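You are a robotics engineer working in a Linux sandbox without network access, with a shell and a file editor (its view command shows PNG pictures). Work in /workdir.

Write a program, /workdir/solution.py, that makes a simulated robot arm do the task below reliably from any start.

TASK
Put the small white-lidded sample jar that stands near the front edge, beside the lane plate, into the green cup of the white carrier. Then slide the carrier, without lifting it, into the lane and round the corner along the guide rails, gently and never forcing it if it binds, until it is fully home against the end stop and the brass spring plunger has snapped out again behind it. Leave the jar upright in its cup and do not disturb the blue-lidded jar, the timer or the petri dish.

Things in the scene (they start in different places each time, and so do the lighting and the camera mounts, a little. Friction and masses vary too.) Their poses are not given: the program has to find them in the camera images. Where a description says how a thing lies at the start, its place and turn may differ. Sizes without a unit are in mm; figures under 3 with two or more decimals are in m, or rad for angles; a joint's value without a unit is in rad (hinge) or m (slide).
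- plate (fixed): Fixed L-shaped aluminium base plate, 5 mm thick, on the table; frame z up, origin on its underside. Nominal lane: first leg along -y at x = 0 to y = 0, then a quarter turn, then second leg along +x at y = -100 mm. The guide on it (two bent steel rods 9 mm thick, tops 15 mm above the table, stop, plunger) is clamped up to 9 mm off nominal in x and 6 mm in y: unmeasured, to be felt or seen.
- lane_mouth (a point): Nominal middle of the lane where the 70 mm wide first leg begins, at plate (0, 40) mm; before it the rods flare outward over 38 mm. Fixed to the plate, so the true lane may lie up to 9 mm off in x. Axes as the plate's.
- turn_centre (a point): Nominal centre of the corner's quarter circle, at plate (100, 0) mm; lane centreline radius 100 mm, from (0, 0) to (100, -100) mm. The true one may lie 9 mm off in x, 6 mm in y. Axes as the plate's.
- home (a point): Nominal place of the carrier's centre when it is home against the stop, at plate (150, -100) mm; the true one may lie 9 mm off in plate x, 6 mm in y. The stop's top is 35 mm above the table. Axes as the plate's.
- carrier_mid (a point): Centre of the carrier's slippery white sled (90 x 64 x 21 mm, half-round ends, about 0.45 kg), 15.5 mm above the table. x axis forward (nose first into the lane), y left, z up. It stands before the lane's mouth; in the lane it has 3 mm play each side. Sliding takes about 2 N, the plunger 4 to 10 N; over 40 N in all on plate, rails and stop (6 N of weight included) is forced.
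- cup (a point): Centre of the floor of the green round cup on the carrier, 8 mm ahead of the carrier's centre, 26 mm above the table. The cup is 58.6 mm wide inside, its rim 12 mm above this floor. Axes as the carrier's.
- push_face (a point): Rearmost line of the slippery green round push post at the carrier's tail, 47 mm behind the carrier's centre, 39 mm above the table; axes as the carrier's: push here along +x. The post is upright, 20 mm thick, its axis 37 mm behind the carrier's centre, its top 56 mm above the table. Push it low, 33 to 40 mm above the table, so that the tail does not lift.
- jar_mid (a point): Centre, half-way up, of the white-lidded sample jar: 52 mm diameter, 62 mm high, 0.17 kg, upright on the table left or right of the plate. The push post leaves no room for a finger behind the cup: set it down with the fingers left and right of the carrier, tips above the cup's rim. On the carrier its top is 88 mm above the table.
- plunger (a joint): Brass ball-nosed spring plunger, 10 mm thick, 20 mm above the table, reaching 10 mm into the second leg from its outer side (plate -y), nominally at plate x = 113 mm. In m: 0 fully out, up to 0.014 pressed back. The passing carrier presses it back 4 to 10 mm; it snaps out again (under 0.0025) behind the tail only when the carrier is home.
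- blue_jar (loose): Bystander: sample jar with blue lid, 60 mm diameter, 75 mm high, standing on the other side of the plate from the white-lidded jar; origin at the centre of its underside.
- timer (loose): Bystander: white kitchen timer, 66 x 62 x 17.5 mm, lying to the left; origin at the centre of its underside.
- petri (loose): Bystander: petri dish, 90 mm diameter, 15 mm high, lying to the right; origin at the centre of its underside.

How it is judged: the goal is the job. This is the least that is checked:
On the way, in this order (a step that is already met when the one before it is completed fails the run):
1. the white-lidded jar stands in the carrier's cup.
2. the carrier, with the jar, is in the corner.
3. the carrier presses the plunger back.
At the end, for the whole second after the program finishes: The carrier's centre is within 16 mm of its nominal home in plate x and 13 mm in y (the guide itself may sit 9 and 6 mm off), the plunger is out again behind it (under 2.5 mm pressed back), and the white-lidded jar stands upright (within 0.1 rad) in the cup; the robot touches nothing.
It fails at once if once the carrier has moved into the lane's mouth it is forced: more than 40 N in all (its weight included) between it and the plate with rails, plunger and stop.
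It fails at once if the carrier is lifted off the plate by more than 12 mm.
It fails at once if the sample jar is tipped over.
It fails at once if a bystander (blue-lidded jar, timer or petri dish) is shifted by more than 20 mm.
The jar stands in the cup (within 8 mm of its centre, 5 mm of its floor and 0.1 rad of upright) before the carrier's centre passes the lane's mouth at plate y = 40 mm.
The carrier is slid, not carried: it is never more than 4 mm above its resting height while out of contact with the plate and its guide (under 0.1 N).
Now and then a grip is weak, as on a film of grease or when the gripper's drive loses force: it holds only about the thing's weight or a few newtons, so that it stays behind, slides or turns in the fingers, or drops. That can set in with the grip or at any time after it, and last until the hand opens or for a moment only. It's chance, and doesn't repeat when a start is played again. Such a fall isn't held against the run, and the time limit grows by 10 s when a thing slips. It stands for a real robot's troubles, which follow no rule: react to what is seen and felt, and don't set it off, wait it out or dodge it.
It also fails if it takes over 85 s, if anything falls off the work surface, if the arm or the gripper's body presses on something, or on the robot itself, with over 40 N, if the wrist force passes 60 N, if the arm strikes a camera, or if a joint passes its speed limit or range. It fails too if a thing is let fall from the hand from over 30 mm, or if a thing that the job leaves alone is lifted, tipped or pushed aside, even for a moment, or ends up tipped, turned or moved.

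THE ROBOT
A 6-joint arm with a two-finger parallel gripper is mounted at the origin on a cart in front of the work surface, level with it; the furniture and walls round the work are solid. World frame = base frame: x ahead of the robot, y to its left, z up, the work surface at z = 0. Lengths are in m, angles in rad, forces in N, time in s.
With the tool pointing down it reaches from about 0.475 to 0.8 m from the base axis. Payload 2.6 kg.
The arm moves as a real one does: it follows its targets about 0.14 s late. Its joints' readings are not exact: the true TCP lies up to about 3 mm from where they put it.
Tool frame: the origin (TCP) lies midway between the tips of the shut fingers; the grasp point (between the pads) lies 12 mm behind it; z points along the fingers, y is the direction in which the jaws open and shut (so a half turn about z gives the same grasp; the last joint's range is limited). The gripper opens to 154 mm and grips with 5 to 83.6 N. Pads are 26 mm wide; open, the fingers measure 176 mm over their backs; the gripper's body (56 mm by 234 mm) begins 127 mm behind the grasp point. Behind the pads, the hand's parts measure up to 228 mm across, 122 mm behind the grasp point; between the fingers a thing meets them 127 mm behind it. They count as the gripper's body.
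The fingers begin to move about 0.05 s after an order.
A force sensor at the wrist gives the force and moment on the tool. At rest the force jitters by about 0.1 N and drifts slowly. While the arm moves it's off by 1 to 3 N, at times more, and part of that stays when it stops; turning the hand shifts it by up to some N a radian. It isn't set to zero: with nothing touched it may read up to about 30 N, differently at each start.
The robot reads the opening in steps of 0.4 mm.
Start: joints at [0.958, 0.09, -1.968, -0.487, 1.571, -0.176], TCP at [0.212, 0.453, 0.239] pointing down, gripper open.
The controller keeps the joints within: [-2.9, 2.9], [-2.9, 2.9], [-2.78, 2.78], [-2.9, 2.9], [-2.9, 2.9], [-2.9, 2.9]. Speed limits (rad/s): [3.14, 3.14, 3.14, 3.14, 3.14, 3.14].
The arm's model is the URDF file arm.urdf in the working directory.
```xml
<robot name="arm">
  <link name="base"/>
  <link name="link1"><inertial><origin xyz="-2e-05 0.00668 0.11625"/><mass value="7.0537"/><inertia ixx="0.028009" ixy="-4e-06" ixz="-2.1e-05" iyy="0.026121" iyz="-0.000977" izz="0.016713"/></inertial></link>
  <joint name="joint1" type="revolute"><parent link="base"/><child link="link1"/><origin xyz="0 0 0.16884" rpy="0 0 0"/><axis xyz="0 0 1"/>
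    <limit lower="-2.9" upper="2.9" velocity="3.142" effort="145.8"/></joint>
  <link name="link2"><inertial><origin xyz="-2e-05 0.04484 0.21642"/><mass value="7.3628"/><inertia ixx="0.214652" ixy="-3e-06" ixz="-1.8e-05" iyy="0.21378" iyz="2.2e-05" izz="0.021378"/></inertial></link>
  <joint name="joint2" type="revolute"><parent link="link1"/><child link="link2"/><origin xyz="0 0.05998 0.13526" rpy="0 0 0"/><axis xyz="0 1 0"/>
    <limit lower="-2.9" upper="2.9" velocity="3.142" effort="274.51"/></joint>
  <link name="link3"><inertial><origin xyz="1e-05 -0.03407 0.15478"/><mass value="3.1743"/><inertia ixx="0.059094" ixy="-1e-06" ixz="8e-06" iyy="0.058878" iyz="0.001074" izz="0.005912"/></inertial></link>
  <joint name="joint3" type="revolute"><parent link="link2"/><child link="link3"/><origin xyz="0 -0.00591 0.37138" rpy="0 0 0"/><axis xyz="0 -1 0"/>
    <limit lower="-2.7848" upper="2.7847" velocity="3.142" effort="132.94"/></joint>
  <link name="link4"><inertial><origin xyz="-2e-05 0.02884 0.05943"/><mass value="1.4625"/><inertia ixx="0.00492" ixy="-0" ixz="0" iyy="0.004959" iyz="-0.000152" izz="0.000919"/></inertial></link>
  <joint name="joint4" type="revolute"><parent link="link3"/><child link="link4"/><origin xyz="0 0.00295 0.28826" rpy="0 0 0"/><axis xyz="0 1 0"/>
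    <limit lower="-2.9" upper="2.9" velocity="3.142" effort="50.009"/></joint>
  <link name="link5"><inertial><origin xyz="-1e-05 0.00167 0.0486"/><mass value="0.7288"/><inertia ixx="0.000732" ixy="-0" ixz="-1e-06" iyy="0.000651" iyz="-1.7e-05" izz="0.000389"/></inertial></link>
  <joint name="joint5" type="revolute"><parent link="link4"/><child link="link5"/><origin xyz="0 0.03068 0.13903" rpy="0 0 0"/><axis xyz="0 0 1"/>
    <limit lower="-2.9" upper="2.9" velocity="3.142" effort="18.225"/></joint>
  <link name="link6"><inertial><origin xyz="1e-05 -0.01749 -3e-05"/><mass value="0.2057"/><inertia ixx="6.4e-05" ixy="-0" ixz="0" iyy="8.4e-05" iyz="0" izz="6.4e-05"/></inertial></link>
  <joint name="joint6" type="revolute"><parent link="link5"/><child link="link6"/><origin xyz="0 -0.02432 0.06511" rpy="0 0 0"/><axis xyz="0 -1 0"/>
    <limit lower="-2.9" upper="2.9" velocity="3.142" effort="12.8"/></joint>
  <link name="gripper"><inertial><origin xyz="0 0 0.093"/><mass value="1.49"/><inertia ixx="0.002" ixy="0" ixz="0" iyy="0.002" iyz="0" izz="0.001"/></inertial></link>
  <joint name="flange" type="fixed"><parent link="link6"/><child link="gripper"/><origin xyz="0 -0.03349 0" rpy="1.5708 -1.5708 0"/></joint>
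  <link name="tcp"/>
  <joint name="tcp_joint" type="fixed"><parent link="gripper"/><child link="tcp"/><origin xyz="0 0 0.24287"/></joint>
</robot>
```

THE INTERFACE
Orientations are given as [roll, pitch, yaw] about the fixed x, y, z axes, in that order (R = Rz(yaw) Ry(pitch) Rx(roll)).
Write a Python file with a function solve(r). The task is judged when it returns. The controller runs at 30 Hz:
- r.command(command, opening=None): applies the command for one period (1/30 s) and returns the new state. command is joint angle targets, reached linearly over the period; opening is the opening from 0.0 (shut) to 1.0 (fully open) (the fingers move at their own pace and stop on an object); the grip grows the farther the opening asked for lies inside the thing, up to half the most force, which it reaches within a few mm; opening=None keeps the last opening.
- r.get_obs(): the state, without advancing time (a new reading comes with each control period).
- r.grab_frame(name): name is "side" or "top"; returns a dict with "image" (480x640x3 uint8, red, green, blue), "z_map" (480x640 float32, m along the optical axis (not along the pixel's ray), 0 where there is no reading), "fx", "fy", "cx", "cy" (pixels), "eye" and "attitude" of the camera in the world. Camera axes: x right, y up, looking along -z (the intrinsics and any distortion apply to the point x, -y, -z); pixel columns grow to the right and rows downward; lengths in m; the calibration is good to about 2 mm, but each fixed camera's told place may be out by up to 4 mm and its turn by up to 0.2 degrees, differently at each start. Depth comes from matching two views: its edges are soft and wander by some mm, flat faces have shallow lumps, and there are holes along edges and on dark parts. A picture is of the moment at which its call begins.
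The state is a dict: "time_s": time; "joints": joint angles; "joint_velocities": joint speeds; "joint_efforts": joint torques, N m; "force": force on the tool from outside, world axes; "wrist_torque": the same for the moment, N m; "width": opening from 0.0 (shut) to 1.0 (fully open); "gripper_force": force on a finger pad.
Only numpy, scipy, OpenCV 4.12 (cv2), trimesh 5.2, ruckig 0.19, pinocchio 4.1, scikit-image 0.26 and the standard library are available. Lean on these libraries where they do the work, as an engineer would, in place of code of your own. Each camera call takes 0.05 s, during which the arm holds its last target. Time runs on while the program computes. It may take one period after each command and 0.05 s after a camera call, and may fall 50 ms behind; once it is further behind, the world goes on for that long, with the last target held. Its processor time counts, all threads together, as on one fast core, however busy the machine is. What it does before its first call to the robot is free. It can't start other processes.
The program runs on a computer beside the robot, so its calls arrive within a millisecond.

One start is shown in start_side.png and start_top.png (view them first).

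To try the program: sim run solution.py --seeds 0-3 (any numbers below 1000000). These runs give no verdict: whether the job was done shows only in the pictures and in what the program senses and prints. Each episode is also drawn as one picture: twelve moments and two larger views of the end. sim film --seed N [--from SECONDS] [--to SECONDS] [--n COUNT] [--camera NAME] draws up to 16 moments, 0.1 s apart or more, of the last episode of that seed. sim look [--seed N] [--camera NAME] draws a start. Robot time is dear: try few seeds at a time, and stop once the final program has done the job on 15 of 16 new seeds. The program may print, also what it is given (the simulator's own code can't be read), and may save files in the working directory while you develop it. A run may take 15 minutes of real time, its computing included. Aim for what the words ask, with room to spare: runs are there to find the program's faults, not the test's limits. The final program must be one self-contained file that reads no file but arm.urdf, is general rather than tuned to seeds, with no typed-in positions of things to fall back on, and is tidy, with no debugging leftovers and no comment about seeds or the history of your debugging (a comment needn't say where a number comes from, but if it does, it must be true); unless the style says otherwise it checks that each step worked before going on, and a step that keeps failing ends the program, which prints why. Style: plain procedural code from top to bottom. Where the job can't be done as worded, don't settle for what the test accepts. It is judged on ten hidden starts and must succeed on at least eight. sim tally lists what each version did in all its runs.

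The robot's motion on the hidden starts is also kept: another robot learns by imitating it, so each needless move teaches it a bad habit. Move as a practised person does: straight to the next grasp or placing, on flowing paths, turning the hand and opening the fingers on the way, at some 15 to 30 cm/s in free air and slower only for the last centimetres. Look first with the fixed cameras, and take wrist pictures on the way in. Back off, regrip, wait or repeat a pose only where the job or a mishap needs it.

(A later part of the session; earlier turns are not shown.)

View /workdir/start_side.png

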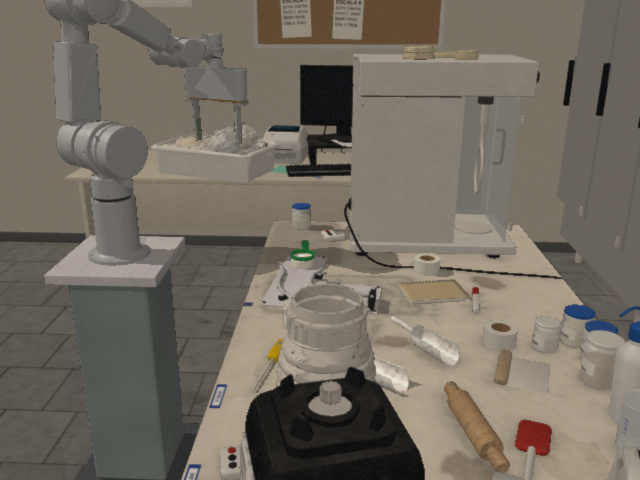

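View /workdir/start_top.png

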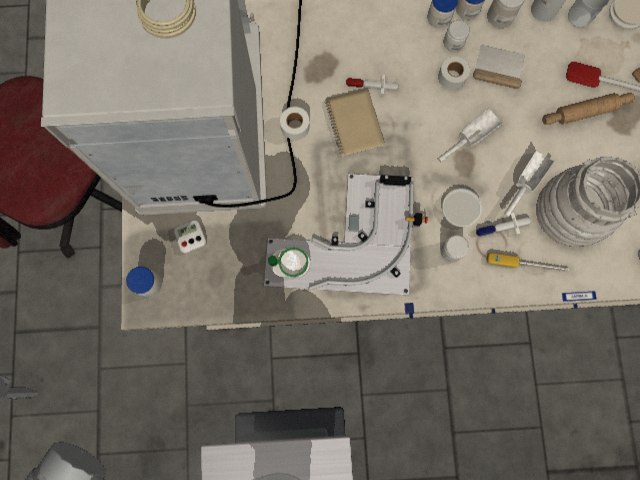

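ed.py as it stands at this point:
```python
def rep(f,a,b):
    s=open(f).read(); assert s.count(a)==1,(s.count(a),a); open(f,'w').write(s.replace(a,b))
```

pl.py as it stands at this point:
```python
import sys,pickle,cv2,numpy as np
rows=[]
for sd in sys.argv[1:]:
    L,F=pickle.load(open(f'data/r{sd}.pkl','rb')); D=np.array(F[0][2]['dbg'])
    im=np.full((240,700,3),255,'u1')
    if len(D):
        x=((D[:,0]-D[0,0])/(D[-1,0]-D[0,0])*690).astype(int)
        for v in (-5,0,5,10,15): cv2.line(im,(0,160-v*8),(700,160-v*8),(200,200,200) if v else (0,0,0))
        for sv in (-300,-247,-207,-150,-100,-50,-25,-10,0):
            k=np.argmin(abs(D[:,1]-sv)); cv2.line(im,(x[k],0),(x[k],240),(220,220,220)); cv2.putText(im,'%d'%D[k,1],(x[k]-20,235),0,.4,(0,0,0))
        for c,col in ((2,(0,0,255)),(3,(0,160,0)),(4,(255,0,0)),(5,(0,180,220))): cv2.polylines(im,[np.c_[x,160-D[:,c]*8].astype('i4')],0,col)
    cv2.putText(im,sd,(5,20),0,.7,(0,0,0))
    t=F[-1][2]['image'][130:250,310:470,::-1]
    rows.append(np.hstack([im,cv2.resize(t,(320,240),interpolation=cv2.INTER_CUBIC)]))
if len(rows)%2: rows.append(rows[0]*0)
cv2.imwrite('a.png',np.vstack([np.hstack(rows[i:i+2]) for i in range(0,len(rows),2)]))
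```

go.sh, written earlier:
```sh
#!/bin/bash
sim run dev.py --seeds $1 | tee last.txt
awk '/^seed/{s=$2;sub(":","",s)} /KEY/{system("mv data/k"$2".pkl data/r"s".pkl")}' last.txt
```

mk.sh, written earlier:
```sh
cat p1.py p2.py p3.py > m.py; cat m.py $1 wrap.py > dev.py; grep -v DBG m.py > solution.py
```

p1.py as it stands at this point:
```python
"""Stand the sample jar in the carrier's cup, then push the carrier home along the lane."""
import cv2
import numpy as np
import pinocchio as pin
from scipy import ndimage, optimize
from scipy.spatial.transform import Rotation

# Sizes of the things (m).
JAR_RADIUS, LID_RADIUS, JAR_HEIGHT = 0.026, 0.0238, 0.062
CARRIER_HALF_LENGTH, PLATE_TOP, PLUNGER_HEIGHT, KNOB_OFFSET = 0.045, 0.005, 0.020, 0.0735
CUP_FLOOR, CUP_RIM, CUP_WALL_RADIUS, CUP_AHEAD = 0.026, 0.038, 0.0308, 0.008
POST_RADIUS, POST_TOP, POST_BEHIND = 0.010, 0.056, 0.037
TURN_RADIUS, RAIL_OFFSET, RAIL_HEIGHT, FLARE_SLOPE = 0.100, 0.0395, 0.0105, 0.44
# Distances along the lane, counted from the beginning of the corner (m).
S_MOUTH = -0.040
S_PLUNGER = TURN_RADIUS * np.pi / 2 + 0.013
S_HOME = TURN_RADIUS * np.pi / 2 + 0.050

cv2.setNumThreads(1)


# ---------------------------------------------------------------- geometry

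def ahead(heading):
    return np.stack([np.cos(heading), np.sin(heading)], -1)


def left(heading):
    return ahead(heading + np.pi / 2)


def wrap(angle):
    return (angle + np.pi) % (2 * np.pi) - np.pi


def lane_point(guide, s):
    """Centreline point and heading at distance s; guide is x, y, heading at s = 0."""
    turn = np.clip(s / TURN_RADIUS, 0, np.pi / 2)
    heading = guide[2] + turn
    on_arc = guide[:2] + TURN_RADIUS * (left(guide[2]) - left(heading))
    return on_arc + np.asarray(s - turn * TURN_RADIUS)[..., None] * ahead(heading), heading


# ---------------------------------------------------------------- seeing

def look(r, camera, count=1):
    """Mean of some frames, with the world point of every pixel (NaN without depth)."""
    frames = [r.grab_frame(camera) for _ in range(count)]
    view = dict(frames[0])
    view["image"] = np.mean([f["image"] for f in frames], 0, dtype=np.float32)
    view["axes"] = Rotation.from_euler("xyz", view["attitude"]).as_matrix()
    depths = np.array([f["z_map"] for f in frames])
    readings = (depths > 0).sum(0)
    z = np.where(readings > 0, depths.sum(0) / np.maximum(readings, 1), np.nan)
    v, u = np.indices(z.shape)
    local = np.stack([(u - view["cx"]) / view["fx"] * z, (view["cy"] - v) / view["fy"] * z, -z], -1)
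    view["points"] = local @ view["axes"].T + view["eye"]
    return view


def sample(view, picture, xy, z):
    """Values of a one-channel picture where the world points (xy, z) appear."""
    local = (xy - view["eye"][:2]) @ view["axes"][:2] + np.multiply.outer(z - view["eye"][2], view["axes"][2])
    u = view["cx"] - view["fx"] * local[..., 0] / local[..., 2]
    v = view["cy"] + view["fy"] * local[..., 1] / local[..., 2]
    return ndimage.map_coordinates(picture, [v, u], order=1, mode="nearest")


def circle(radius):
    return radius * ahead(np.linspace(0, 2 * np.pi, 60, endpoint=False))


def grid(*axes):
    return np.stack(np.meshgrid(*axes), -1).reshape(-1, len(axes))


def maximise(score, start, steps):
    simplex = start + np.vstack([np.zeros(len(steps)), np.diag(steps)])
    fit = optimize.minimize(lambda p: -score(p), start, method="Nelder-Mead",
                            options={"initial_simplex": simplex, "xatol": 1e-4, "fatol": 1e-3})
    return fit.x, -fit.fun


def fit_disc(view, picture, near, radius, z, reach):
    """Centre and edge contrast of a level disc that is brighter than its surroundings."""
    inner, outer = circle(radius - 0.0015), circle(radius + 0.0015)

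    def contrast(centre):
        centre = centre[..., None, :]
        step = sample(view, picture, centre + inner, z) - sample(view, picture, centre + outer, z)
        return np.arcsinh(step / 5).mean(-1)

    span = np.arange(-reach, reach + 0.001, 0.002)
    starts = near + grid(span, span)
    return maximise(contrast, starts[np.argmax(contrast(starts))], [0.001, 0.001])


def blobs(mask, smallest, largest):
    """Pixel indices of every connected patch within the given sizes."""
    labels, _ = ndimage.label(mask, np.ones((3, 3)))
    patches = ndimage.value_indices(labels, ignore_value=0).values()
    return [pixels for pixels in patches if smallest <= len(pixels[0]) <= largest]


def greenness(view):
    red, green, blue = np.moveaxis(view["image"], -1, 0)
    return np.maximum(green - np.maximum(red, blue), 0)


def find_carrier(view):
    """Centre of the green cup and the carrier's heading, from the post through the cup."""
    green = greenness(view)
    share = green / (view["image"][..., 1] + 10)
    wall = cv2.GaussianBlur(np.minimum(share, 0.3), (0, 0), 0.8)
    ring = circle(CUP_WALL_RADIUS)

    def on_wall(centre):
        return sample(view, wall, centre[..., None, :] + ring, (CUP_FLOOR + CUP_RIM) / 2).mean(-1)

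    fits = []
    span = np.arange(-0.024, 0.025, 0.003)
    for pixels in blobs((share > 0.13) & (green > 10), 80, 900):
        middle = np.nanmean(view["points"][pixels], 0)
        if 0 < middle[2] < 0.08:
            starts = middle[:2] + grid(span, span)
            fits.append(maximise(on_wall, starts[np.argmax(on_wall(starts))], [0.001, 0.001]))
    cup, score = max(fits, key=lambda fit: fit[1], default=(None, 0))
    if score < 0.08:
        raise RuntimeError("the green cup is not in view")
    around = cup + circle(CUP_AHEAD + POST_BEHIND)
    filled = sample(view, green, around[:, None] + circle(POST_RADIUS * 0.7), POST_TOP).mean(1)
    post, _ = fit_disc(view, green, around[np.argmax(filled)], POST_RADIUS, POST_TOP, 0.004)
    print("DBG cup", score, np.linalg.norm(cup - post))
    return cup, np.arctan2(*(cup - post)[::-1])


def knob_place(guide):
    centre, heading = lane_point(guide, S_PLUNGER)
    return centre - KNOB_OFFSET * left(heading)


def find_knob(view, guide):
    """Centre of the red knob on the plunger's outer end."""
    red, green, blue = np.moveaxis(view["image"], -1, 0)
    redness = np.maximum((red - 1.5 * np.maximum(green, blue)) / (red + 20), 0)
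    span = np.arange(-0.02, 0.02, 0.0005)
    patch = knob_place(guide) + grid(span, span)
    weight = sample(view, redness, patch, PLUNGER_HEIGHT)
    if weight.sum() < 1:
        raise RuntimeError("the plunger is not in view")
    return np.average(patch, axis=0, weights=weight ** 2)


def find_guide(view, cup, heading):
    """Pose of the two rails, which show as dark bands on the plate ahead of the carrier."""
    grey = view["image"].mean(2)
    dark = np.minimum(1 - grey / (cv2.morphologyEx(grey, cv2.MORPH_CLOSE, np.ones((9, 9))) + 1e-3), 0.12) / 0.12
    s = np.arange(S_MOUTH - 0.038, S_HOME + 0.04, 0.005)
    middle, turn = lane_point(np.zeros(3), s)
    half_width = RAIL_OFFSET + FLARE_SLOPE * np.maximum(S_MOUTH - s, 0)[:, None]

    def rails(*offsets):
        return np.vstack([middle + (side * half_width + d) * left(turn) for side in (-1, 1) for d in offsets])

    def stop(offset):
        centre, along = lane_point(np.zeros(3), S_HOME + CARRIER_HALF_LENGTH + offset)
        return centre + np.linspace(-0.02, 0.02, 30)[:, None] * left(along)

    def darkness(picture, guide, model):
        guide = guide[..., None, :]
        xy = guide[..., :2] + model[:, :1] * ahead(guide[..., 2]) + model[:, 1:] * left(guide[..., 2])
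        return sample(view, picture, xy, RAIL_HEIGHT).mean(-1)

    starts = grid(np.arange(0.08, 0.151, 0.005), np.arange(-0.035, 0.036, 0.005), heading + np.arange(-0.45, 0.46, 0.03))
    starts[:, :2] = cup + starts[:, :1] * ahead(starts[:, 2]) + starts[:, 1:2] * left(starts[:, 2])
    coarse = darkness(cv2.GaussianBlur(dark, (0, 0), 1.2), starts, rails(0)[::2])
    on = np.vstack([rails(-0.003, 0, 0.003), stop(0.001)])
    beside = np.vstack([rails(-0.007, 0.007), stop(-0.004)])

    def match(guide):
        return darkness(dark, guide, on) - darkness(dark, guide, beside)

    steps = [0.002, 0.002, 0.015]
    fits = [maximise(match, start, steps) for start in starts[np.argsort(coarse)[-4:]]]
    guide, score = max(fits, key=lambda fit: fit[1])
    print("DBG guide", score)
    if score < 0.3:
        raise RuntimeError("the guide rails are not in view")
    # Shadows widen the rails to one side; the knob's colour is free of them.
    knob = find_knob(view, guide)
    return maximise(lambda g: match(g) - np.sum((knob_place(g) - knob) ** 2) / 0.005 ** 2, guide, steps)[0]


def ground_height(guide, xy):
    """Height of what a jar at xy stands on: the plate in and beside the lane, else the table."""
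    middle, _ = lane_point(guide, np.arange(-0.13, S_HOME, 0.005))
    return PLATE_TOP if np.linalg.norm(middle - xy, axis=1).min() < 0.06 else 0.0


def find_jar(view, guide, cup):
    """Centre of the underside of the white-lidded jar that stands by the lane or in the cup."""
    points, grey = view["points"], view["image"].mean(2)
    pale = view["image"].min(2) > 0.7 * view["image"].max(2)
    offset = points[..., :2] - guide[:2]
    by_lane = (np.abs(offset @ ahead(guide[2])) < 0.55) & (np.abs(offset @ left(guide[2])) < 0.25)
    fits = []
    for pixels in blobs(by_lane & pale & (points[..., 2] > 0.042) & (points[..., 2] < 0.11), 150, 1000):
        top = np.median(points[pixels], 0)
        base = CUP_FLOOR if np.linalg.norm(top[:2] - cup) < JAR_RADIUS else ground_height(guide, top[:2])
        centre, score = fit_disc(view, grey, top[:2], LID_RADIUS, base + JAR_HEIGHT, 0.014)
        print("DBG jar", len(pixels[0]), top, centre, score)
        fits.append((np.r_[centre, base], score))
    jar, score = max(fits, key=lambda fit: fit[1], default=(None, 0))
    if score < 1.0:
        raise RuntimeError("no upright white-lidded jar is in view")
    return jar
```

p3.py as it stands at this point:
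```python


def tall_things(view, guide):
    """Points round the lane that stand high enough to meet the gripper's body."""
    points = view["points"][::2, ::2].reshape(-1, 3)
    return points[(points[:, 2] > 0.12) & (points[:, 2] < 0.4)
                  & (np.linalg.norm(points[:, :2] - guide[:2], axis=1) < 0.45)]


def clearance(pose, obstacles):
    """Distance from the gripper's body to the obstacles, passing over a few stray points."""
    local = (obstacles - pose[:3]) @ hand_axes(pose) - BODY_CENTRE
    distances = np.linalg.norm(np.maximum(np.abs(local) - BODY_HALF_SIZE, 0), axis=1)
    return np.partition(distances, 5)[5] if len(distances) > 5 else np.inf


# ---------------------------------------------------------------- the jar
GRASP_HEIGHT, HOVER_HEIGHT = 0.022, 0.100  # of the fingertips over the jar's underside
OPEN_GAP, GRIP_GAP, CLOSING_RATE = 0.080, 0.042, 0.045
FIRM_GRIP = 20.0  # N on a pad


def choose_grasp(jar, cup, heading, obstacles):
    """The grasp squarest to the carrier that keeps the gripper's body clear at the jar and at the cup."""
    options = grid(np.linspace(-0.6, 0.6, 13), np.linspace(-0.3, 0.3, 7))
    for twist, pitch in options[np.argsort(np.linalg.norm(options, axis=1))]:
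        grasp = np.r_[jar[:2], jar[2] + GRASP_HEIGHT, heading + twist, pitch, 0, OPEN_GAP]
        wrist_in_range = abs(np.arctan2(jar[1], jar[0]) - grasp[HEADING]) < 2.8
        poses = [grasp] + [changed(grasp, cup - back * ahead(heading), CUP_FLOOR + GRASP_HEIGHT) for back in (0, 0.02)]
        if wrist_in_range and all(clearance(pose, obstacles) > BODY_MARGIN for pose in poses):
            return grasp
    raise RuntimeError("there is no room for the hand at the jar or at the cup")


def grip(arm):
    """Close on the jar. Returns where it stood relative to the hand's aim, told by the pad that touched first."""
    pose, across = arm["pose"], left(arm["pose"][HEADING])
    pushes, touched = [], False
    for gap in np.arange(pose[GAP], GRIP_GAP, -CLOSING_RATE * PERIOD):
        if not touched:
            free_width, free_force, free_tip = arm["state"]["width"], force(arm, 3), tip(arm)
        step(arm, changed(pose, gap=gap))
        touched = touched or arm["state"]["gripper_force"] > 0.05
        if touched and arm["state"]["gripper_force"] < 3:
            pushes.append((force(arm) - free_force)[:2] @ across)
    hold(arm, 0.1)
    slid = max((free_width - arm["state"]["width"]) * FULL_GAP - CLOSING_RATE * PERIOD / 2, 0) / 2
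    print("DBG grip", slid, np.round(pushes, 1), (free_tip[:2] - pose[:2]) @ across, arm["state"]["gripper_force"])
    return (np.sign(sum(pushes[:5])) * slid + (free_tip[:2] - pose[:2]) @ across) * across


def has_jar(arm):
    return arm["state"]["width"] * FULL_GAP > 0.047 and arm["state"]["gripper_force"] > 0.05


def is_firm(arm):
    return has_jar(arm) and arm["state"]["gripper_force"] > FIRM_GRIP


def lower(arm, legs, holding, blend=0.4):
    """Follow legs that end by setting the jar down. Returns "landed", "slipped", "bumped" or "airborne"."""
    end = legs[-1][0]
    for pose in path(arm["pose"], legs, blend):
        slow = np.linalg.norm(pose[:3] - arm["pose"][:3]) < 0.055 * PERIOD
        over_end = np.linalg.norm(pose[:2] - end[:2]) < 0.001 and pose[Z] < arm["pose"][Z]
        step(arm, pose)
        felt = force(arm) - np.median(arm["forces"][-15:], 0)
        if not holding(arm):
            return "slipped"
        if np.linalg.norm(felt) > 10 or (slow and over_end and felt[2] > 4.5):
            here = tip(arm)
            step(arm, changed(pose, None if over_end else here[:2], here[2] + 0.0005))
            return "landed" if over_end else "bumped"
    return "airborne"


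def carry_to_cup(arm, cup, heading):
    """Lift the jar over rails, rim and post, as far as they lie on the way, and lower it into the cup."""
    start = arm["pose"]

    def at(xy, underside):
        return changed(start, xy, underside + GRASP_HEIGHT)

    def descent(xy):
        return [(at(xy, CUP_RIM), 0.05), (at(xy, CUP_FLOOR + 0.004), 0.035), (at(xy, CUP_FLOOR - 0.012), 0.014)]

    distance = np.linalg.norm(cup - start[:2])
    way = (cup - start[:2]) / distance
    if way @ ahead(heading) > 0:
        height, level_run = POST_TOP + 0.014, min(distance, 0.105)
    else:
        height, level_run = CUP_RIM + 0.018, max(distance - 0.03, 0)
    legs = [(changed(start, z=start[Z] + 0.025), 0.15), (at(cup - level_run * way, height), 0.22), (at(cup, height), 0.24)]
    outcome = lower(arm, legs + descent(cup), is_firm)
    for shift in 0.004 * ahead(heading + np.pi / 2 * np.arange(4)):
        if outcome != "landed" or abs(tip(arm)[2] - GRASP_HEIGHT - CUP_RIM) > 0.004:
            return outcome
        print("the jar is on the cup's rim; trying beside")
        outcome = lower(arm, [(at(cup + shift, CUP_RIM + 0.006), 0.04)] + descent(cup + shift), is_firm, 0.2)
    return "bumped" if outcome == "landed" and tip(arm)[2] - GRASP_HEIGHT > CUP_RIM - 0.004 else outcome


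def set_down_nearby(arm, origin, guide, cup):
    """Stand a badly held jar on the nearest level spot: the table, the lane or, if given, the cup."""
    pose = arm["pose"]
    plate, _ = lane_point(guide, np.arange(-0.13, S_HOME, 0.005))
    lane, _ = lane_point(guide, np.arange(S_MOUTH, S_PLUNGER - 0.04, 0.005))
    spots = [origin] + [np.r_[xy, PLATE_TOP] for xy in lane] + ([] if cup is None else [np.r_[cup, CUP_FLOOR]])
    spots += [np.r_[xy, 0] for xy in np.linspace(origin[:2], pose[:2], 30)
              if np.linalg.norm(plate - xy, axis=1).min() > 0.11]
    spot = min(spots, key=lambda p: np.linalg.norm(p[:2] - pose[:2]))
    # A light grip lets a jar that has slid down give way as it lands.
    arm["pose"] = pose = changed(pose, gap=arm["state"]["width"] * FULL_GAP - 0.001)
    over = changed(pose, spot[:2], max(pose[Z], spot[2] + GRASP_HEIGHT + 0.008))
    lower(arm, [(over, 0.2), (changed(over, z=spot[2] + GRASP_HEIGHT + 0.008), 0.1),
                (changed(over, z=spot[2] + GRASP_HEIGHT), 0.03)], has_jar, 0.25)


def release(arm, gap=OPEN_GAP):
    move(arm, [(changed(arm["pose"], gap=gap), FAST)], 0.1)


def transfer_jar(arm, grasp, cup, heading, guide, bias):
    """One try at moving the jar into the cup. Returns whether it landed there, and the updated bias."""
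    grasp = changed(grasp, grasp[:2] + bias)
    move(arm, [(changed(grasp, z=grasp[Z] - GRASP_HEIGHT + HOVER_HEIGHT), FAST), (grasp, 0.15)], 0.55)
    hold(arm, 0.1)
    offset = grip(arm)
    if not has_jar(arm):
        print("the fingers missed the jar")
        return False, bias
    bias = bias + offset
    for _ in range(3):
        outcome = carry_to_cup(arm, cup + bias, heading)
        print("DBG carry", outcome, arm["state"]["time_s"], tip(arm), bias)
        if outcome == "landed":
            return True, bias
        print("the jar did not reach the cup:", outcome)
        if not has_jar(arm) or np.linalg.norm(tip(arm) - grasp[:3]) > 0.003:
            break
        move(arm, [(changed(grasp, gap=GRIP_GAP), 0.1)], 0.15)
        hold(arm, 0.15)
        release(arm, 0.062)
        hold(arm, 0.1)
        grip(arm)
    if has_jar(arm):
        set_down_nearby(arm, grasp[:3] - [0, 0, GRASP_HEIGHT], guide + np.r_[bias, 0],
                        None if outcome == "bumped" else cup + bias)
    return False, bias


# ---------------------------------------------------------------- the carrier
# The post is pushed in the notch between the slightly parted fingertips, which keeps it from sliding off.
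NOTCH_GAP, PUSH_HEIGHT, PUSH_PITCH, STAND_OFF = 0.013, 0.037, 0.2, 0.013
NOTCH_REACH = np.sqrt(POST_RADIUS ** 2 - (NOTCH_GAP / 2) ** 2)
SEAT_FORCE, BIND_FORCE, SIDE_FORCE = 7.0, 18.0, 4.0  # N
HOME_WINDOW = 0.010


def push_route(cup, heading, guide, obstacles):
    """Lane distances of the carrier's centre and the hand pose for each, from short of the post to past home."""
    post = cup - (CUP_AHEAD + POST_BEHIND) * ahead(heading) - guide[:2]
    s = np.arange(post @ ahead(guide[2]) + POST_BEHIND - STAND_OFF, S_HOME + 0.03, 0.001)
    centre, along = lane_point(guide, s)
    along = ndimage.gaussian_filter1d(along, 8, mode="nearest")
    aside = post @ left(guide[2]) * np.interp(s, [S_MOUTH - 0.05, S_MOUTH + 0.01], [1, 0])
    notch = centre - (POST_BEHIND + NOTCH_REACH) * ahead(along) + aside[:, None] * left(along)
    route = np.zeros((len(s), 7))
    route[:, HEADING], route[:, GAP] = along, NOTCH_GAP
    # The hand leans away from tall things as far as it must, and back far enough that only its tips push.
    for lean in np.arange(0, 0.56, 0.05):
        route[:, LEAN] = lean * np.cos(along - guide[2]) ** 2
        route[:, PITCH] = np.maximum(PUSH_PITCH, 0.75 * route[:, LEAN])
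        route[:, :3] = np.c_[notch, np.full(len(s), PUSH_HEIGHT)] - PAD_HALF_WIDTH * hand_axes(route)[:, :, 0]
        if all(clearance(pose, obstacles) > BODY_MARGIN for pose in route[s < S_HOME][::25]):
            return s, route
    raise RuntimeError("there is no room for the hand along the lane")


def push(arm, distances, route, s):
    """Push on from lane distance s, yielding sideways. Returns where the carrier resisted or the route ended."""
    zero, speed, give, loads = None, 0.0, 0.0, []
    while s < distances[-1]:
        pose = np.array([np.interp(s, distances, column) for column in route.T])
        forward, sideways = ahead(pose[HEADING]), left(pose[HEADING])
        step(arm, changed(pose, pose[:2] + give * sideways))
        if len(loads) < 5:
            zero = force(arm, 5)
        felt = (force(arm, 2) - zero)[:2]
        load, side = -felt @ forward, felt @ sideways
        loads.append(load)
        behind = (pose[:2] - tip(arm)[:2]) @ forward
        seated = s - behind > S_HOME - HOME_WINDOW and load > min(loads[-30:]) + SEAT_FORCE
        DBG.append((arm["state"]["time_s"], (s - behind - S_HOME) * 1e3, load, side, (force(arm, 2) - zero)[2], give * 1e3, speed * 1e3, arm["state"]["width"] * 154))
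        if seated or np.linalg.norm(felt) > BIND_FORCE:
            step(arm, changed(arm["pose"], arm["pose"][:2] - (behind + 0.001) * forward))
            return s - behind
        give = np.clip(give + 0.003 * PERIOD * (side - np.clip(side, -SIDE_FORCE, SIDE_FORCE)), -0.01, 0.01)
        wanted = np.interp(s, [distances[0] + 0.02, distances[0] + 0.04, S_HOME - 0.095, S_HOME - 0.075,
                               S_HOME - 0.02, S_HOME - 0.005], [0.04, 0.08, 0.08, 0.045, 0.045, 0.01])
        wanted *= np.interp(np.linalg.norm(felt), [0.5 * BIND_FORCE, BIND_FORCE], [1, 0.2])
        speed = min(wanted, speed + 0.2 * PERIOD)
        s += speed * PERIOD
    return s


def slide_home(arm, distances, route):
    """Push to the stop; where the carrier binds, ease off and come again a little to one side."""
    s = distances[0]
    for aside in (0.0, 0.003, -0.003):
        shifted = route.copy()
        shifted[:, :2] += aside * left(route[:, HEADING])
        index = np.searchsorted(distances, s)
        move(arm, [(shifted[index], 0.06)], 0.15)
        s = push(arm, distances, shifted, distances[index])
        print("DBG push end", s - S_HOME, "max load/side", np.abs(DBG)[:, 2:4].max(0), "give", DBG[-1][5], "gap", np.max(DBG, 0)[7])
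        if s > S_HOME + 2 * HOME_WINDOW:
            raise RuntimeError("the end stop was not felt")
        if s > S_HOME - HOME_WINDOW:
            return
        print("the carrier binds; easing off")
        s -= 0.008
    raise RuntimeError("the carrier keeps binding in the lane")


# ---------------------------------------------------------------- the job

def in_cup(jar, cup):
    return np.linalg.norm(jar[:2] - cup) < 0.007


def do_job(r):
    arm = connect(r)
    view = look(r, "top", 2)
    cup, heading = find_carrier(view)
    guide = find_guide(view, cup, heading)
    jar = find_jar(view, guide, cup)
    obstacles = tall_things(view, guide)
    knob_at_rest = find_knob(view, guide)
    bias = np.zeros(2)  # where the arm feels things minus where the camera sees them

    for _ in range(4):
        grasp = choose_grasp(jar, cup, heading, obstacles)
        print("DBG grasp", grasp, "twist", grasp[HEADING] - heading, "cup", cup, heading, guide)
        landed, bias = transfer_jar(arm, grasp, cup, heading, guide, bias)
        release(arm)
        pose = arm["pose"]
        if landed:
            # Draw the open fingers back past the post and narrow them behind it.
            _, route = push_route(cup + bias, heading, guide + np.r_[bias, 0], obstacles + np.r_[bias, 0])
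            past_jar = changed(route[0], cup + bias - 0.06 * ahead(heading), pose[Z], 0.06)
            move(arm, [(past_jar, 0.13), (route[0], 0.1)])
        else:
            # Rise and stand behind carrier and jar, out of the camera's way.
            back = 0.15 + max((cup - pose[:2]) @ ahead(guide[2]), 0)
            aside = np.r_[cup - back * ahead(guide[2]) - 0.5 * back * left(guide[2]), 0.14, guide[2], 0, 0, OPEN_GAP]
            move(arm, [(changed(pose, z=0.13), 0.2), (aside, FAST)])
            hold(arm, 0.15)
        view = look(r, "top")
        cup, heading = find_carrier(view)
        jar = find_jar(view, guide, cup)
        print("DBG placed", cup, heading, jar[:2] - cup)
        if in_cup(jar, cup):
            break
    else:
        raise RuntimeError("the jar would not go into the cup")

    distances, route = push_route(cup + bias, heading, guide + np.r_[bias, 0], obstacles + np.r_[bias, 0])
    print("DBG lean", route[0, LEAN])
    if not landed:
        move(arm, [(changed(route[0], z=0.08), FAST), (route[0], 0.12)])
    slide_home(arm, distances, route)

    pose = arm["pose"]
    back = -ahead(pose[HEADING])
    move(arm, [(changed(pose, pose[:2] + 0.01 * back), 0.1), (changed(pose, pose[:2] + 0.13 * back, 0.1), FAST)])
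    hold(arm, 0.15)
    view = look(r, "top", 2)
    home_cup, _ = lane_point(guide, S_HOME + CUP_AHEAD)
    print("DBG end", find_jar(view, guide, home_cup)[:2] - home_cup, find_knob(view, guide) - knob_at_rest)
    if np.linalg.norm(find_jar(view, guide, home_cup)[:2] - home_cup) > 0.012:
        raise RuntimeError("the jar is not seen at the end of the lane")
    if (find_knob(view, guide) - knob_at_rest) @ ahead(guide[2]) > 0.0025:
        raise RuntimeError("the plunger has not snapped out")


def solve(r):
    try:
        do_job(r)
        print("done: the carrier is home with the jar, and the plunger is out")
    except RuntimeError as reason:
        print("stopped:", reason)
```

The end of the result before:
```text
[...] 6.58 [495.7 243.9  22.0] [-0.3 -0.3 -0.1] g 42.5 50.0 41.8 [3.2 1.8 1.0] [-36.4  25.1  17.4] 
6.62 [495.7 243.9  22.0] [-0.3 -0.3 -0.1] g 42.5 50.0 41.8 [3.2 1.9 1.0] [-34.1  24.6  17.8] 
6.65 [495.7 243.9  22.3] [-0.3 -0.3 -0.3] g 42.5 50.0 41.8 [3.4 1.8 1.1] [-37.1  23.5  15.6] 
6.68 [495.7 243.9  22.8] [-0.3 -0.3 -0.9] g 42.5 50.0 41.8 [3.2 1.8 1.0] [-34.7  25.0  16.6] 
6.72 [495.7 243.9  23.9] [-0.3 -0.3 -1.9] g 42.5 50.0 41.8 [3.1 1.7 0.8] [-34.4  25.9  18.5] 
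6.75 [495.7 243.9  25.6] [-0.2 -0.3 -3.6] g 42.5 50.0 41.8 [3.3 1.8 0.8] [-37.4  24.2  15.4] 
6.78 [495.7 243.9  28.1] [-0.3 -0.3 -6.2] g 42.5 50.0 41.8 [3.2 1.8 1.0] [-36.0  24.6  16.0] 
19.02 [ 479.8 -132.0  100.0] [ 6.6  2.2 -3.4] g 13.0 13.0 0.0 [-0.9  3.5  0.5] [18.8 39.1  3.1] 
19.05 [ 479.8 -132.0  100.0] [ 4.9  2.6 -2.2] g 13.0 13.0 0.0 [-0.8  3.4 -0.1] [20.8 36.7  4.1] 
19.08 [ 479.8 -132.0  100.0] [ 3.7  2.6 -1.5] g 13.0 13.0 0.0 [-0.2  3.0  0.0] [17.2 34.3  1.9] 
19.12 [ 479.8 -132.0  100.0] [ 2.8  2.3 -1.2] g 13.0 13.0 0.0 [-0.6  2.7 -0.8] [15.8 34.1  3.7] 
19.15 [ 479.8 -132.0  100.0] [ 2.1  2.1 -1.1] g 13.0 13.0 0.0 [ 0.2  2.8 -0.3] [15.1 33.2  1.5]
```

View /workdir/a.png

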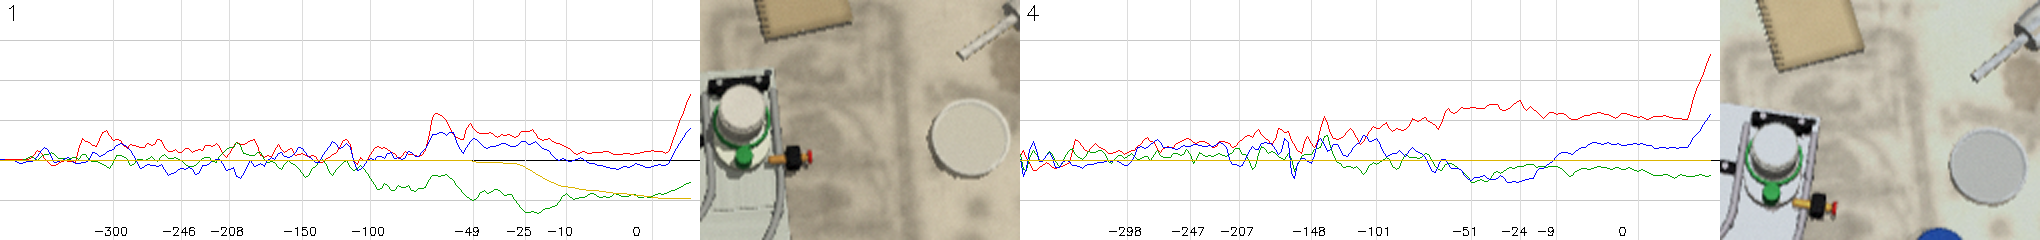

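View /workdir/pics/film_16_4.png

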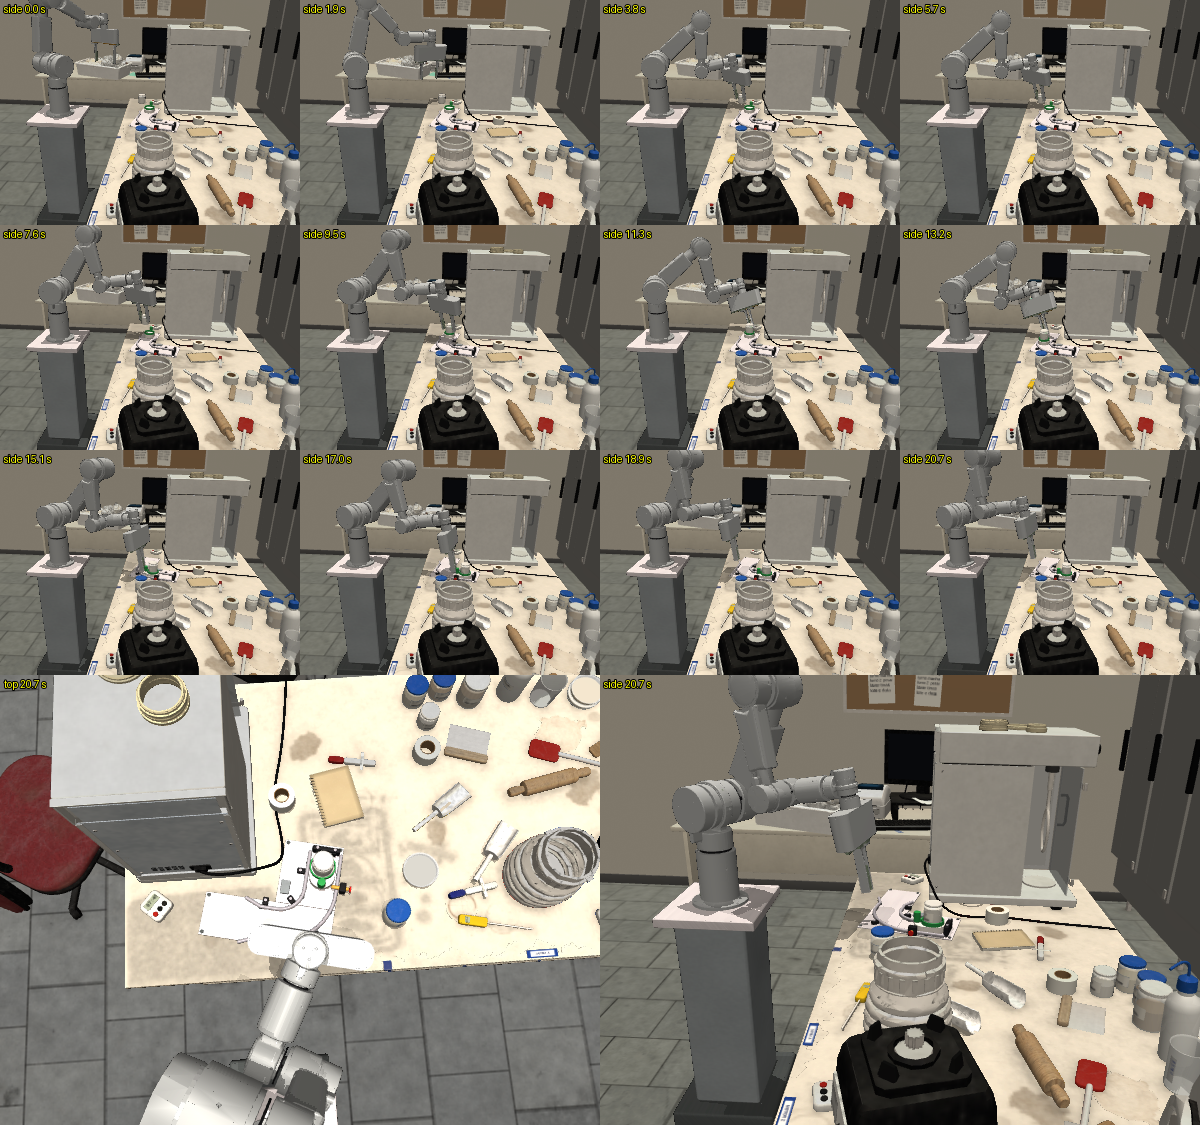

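```bash
cd /workdir; python3 - <<'E'
from ed import rep
rep('p1.py','''def wrap(angle):
    return (angle + np.pi) % (2 * np.pi) - np.pi


''','')
rep('p1.py',"if score < 1.0:","if score < 1.4:")
rep('p1.py','''        print("DBG jar", len(pixels[0]), top, centre, score)\n''','')
rep('p1.py','''    if score < 1.4:''','''    print("DBG jar", jar, np.sort([f[1] for f in fits]))\n    if score < 1.4:''')
rep('p3.py','''            pushes.append((force(arm) - free_force)[:2] @ across)
    hold(arm, 0.1)
''','''            pushes.append((force(arm) - free_force)[:2] @ across)
        if is_firm(arm):
            break
    step(arm, changed(pose, gap=GRIP_GAP))
''')
rep('p3.py','''        move(arm, [(changed(grasp, gap=GRIP_GAP), 0.1)], 0.15)
        hold(arm, 0.15)
        release(arm, 0.062)
        hold(arm, 0.1)
        grip(arm)
''','''        # The grip gave way before the jar was off the ground: take hold afresh on the spot.
        move(arm, [(changed(grasp, gap=GRIP_GAP), 0.1), (changed(grasp, gap=0.066), 0.1)], 0.2)
        grip(arm)
''')
rep('p3.py',"    for _ in range(3):\n        outcome","    for _ in range(4):\n        outcome")
rep('p3.py',"HOME_WINDOW = 0.010","HOME_WINDOW = 0.013")
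rep('p3.py',"SEAT_FORCE, BIND_FORCE, SIDE_FORCE = 7.0, 18.0, 4.0  # N","SLIDE_FORCE, SEAT_FORCE, BIND_FORCE, SIDE_FORCE = 2.0, 7.0, 18.0, 4.0  # N\nSENSOR_SHIFT = 4.0  # N per radian that the hand turns")
rep('p3.py','''        step(arm, changed(pose, pose[:2] + give * sideways))
        if len(loads) < 5:
            zero = force(arm, 5)
''','''        shift = SENSOR_SHIFT * np.linalg.norm((pose - arm["pose"])[HEADING:GAP])
        step(arm, changed(pose, pose[:2] + give * sideways))
        zero += np.clip(force(arm, 3) + SLIDE_FORCE * np.r_[forward, 0] - zero, -shift, shift)
''')
rep('p3.py',"zero, speed, give, loads = None,","zero, speed, give, loads = force(arm, 3),")
rep('p3.py',"0.045, 0.045, 0.01])","0.05, 0.05, 0.013])")
E
sh mk.sh && ./go.sh 0,2,3,5-9 | grep -vE "KEY|drawn|printed"; python3 pl.py 0 2 3 5 6 7 8 9
```

View /workdir/a.png

```text
undefined set() unused {'_', 'solve'}
seed 0: ran (17.45 s, 0.37 s of it while the program computed)
  peaks (forces smoothed over 0.04 s; joint_speed as a share of its limit): {'wrist_N': 14.82, 'joint_speed': 0.52}
    DBG cup 0.2234460860490799 0.04506227929318761
    DBG guide 0.638222873210907
    DBG jar [0.4862 0.1879 0.    ] [2.8242]
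    DBG grasp [ 0.4862  0.1879  0.022  -1.7252  0.      0.      0.08  ] twist 0.0 cup [ 0.559 -0.039] -1.7251782311407184 [ 0.5354 -0.1481 -1.8132]
    DBG grip 0.0011059227579056485 [-2.1] 6.186832178255194e-05 41.799401733615014
    DBG carry landed 6.6167 [ 0.5593 -0.0391  0.0482] [-0.001   0.0002]
    DBG cup 0.1504621058702469 0.04486645475693267
    DBG jar [ 0.5583 -0.0388  0.026 ] [-0.0205  0.4847  1.1193  2.3563]
    DBG placed [ 0.5591 -0.0387] -1.7255693799419833 [-0.0007 -0.0001]
    DBG lean 0.4
    DBG push end 0.0031438338115037934 max load/side [10.0449  3.6654] give 0.0 gap 12.958074131674442
    DBG jar [ 0.6659 -0.2778  0.026 ] [2.9055]
    DBG end [0.0012 0.0053] [-0.0001  0.    ]
    DBG jar [ 0.6659 -0.2778  0.026 ] [2.9055]
    done: the carrier is home with the jar, and the plunger is out
seed 2: ran (17.14 s, 0.39 s of it while the program computed)
  peaks (forces smoothed over 0.04 s; joint_speed as a share of its limit): {'wrist_N': 11.99, 'joint_speed': 0.47}
    DBG cup 0.2220088392496109 0.04496503522900413
    DBG guide 0.4561355710029602
    DBG jar [0.5059 0.2333 0.    ] [0.3392 0.6026 2.9064]
    DBG grasp [ 0.5059  0.2333  0.022  -2.0498 -0.3     0.      0.08  ] twist -0.2999999999999998 cup [0.5462 0.0903] -1.7498499695559162 [ 0.5254 -0.0164 -1.7826]
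    DBG grip 0.0005505767236910308 [] 8.962201495947625e-05 41.799587549685384
    DBG carry landed 6.475 [0.5477 0.0906 0.0484] [ 0.0001 -0.    ]
    DBG cup 0.1426253318786621 0.044721350534293866
    DBG jar [0.5444 0.0905 0.026 ] [0.851  1.0779 1.968 ]
    DBG placed [0.5462 0.0906] -1.7603925509592155 [-0.0017 -0.    ]
    DBG lean 0.25
    DBG push end 0.001622781907947346 max load/side [8.2796 1.7273] give 0.0 gap 12.958074131674442
    DBG jar [ 0.6597 -0.1421  0.026 ] [3.2608]
    DBG end [0.0009 0.0053] [-0.  0.]
    DBG jar [ 0.6597 -0.1421  0.026 ] [3.2608]
    done: the carrier is home with the jar, and the plunger is out
seed 3: ran (19.44 s, 0.36 s of it while the program computed)
  peaks (forces smoothed over 0.04 s; joint_speed as a share of its limit): {'wrist_N': 11.13, 'joint_speed': 0.35}
    DBG cup 0.21346452832221985 0.04450563520584721
    DBG guide 0.5613375902175903
    DBG jar [ 0.5377 -0.3217  0.    ] [2.7995]
    DBG grasp [ 0.5377 -0.3217  0.022  -1.6833  0.      0.      0.08  ] twist 0.0 cup [0.4968 0.0811] -1.683280989493191 [ 0.4836 -0.0308 -1.6249]
    DBG grip 0.0005505767236910308 [] -2.9556258424712114e-05 41.79784658748815
    DBG carry landed 8.525 [0.4983 0.0812 0.0477] [-0.  0.]
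    DBG cup 0.1514338105916977 0.04429765326458739
    DBG jar [0.4957 0.0795 0.026 ] [0.395  0.6976 2.6857]
    DBG placed [0.4968 0.0813] -1.6837520902671705 [-0.0011 -0.0018]
    DBG lean 0.0
    DBG push end 0.004276917492311183 max load/side [8.0174 2.4958] give 0.0 gap 12.958074131674442
    DBG jar [ 0.6366 -0.1364  0.026 ] [3.005]
    DBG end [0.0006 0.0028] [-0.0001  0.    ]
    DBG jar [ 0.6366 -0.1364  0.026 ] [3.005]
    done: the carrier is home with the jar, and the plunger is out
seed 5: ran (17.2 s, 0.35 s of it while the program computed)
  peaks (forces smoothed over 0.04 s; joint_speed as a share of its limit): {'wrist_N': 15.68, 'joint_speed': 0.43}
    DBG cup 0.19948413968086243 0.04475808099991491
    DBG guide 0.5636788606643677
    DBG jar [0.482  0.1987 0.    ] [0.2977 0.5197 2.7541]
    DBG grasp [ 0.482   0.1987  0.022  -1.6143  0.      0.      0.08  ] twist 0.0 cup [ 0.522  -0.0231] -1.6143339258755722 [ 0.4959 -0.1323 -1.7225]
    DBG grip 0.0036975375842405365 [0.7 1.1 1.7 2.1] 0.0001554639106826054 41.75163643431006
    DBG carry landed 6.4583 [ 0.5267 -0.0234  0.0488] [ 0.0038 -0.0002]
    DBG cup 0.13285909593105316 0.04445470735637876
    DBG jar [ 0.5221 -0.0214  0.026 ] [0.5976 0.9751 2.7135]
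    DBG placed [ 0.522  -0.0228] -1.6174992232421284 [0.0002 0.0015]
    DBG lean 0.05
    DBG push end 0.0019436064779412565 max load/side [10.2169  3.556 ] give 0.0 gap 12.958074131674442
    DBG jar [ 0.6351 -0.2485  0.026 ] [3.1321]
    DBG end [-0.0018  0.0065] [-0.  0.]
    DBG jar [ 0.6351 -0.2485  0.026 ] [3.1321]
    done: the carrier is home with the jar, and the plunger is out
seed 6: ran (17.19 s, 0.34 s of it while the program computed)
  peaks (forces smoothed over 0.04 s; joint_speed as a share of its limit): {'wrist_N': 11.49, 'joint_speed': 0.43}
    DBG cup 0.19810038805007935 0.044691463399833806
    DBG guide 0.48567309975624084
    DBG jar [0.4743 0.1891 0.    ] [2.5369]
    DBG grasp [ 0.4743  0.1891  0.022  -1.7479  0.      0.      0.08  ] twist 0.0 cup [ 0.531 -0.055] -1.7479378197817965 [ 0.5235 -0.168  -1.6843]
    DBG grip 0.002586845515811297 [0.1 0.7 1.6] 0.00010537044169538334 41.78001996508101
    DBG carry landed 6.6333 [ 0.5344 -0.0559  0.0481] [ 0.0027 -0.0005]
    DBG cup 0.13377070426940918 0.04455574578138856
    DBG jar [ 0.5314 -0.0552  0.026 ] [0.6702 0.9557 2.2755]
    DBG placed [ 0.5311 -0.0549] -1.7460717141616233 [ 0.0003 -0.0003]
    DBG lean 0.15000000000000002
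    DBG push end -0.00018335079793294073 max load/side [8.1356 2.3552] give 0.0 gap 12.958074131674442
    DBG jar [ 0.669  -0.2791  0.026 ] [2.9469]
    DBG end [-0.0002  0.0061] [ 0.0001 -0.    ]
    DBG jar [ 0.669  -0.2791  0.026 ] [2.9469]
    done: the carrier is home with the jar, and the plunger is out
seed 7: ran (17.65 s, 0.3 s of it while the program computed)
  peaks (forces smoothed over 0.04 s; joint_speed as a share of its limit): {'wrist_N': 15.53, 'joint_speed': 0.49}
    DBG cup 0.2047966867685318 0.04487048844068878
    DBG guide 0.5948699712753296
    DBG jar [0.5066 0.2873 0.    ] [2.9117]
    DBG grasp [ 0.5066  0.2873  0.022  -1.7371  0.      0.      0.08  ] twist 0.0 cup [ 0.5498 -0.0643] -1.737089540100448 [ 0.5191 -0.1716 -1.8096]
    DBG grip 0.001846384136858475 [1.5 1.9] 5.1369536280538825e-05 41.69601329791476
    DBG carry landed 7.075 [ 0.5527 -0.0646  0.0484] [ 0.0019 -0.0003]
    DBG cup 0.1403990536928177 0.04462707581337593
    DBG jar [ 0.5505 -0.0631  0.026 ] [0.3866 0.5213 0.6727 2.7092]
    DBG placed [ 0.5504 -0.0643] -1.73638527642174 [0.0002 0.0012]
    DBG lean 0.35000000000000003
    DBG push end 0.0003299978453652208 max load/side [8.3596 2.4972] give 0.0 gap 12.958074131674442
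    DBG jar [ 0.6476 -0.2999  0.026 ] [3.0626]
    DBG end [-0.0013  0.0062] [0. 0.]
    DBG jar [ 0.6476 -0.2999  0.026 ] [3.0626]
    done: the carrier is home with the jar, and the plunger is out
seed 8: ran (17.19 s, 0.38 s of it while the program computed)
  peaks (forces smoothed over 0.04 s; joint_speed as a share of its limit): {'wrist_N': 13.63, 'joint_speed': 0.46}
    DBG cup 0.21347485482692719 0.04488289321616646
    DBG guide 0.5001241564750671
    DBG jar [0.4921 0.2658 0.    ] [0.8012 2.6921]
    DBG grasp [ 0.4921  0.2658  0.022  -1.5519  0.      0.      0.08  ] twist 0.0 cup [0.5085 0.0234] -1.5518613058669724 [ 0.5164 -0.0914 -1.5565]
    DBG grip 0.004252883618455162 [0.3 1.4 1.4 1.6 1.6] 0.00010302461956205545 41.7894594424979
    DBG carry landed 6.4833 [0.5137 0.0234 0.0484] [0.0044 0.0001]
    DBG cup 0.1475713700056076 0.04491020049629411
    DBG jar [0.5093 0.0234 0.026 ] [0.1876 0.4497 0.7064 0.7934 2.5457]
    DBG placed [0.5084 0.0233] -1.5531372873224734 [0.0009 0.    ]
    DBG lean 0.0
    DBG push end 0.0007694208231972532 max load/side [10.3051  3.5723] give 0.0 gap 12.958074131674442
    DBG jar [ 0.6741 -0.1832  0.026 ] [0.7526 3.1257]
    DBG end [-0.0018  0.0059] [-0.0001  0.    ]
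    DBG jar [ 0.6741 -0.1832  0.026 ] [0.7526 3.1257]
    done: the carrier is home with the jar, and the plunger is out
seed 9: ran (19.6 s, 0.38 s of it while the program computed)
  peaks (forces smoothed over 0.04 s; joint_speed as a share of its limit): {'wrist_N': 14.66, 'joint_speed': 0.35}
    DBG cup 0.21768757700920105 0.04470724060156233
    DBG guide 0.5349016189575195
    DBG jar [ 0.5601 -0.3396  0.    ] [2.6007]
    DBG grasp [ 0.5601 -0.3396  0.022  -1.5764  0.      0.      0.08  ] twist 0.0 cup [0.4772 0.0795] -1.57638283034835 [ 0.4774 -0.0349 -1.5492]
    DBG grip 0.004252883618455162 [-1.  -3.2 -2.5 -2.8 -2.5] 5.643161295489838e-05 41.760267632901105
    DBG carry landed 8.6583 [0.4736 0.0796 0.0475] [-0.0042  0.    ]
    DBG cup 0.15452149510383606 0.04452562433315298
    DBG jar [0.4755 0.0759 0.026 ] [0.4474 2.5968]
    DBG placed [0.4776 0.0798] -1.5652850489263568 [-0.0022 -0.0039]
    DBG lean 0.0
    DBG push end 0.003753948721332556 max load/side [9.1918 4.0396] give -0.0039609591727482575 gap 12.958074131674442
    DBG jar [ 0.6395 -0.1293  0.026 ] [3.234]
    DBG end [0.0021 0.0022] [-0. -0.]
    DBG jar [ 0.6395 -0.1293  0.026 ] [3.234]
    done: the carrier is home with the jar, and the plunger is out
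8 run
```

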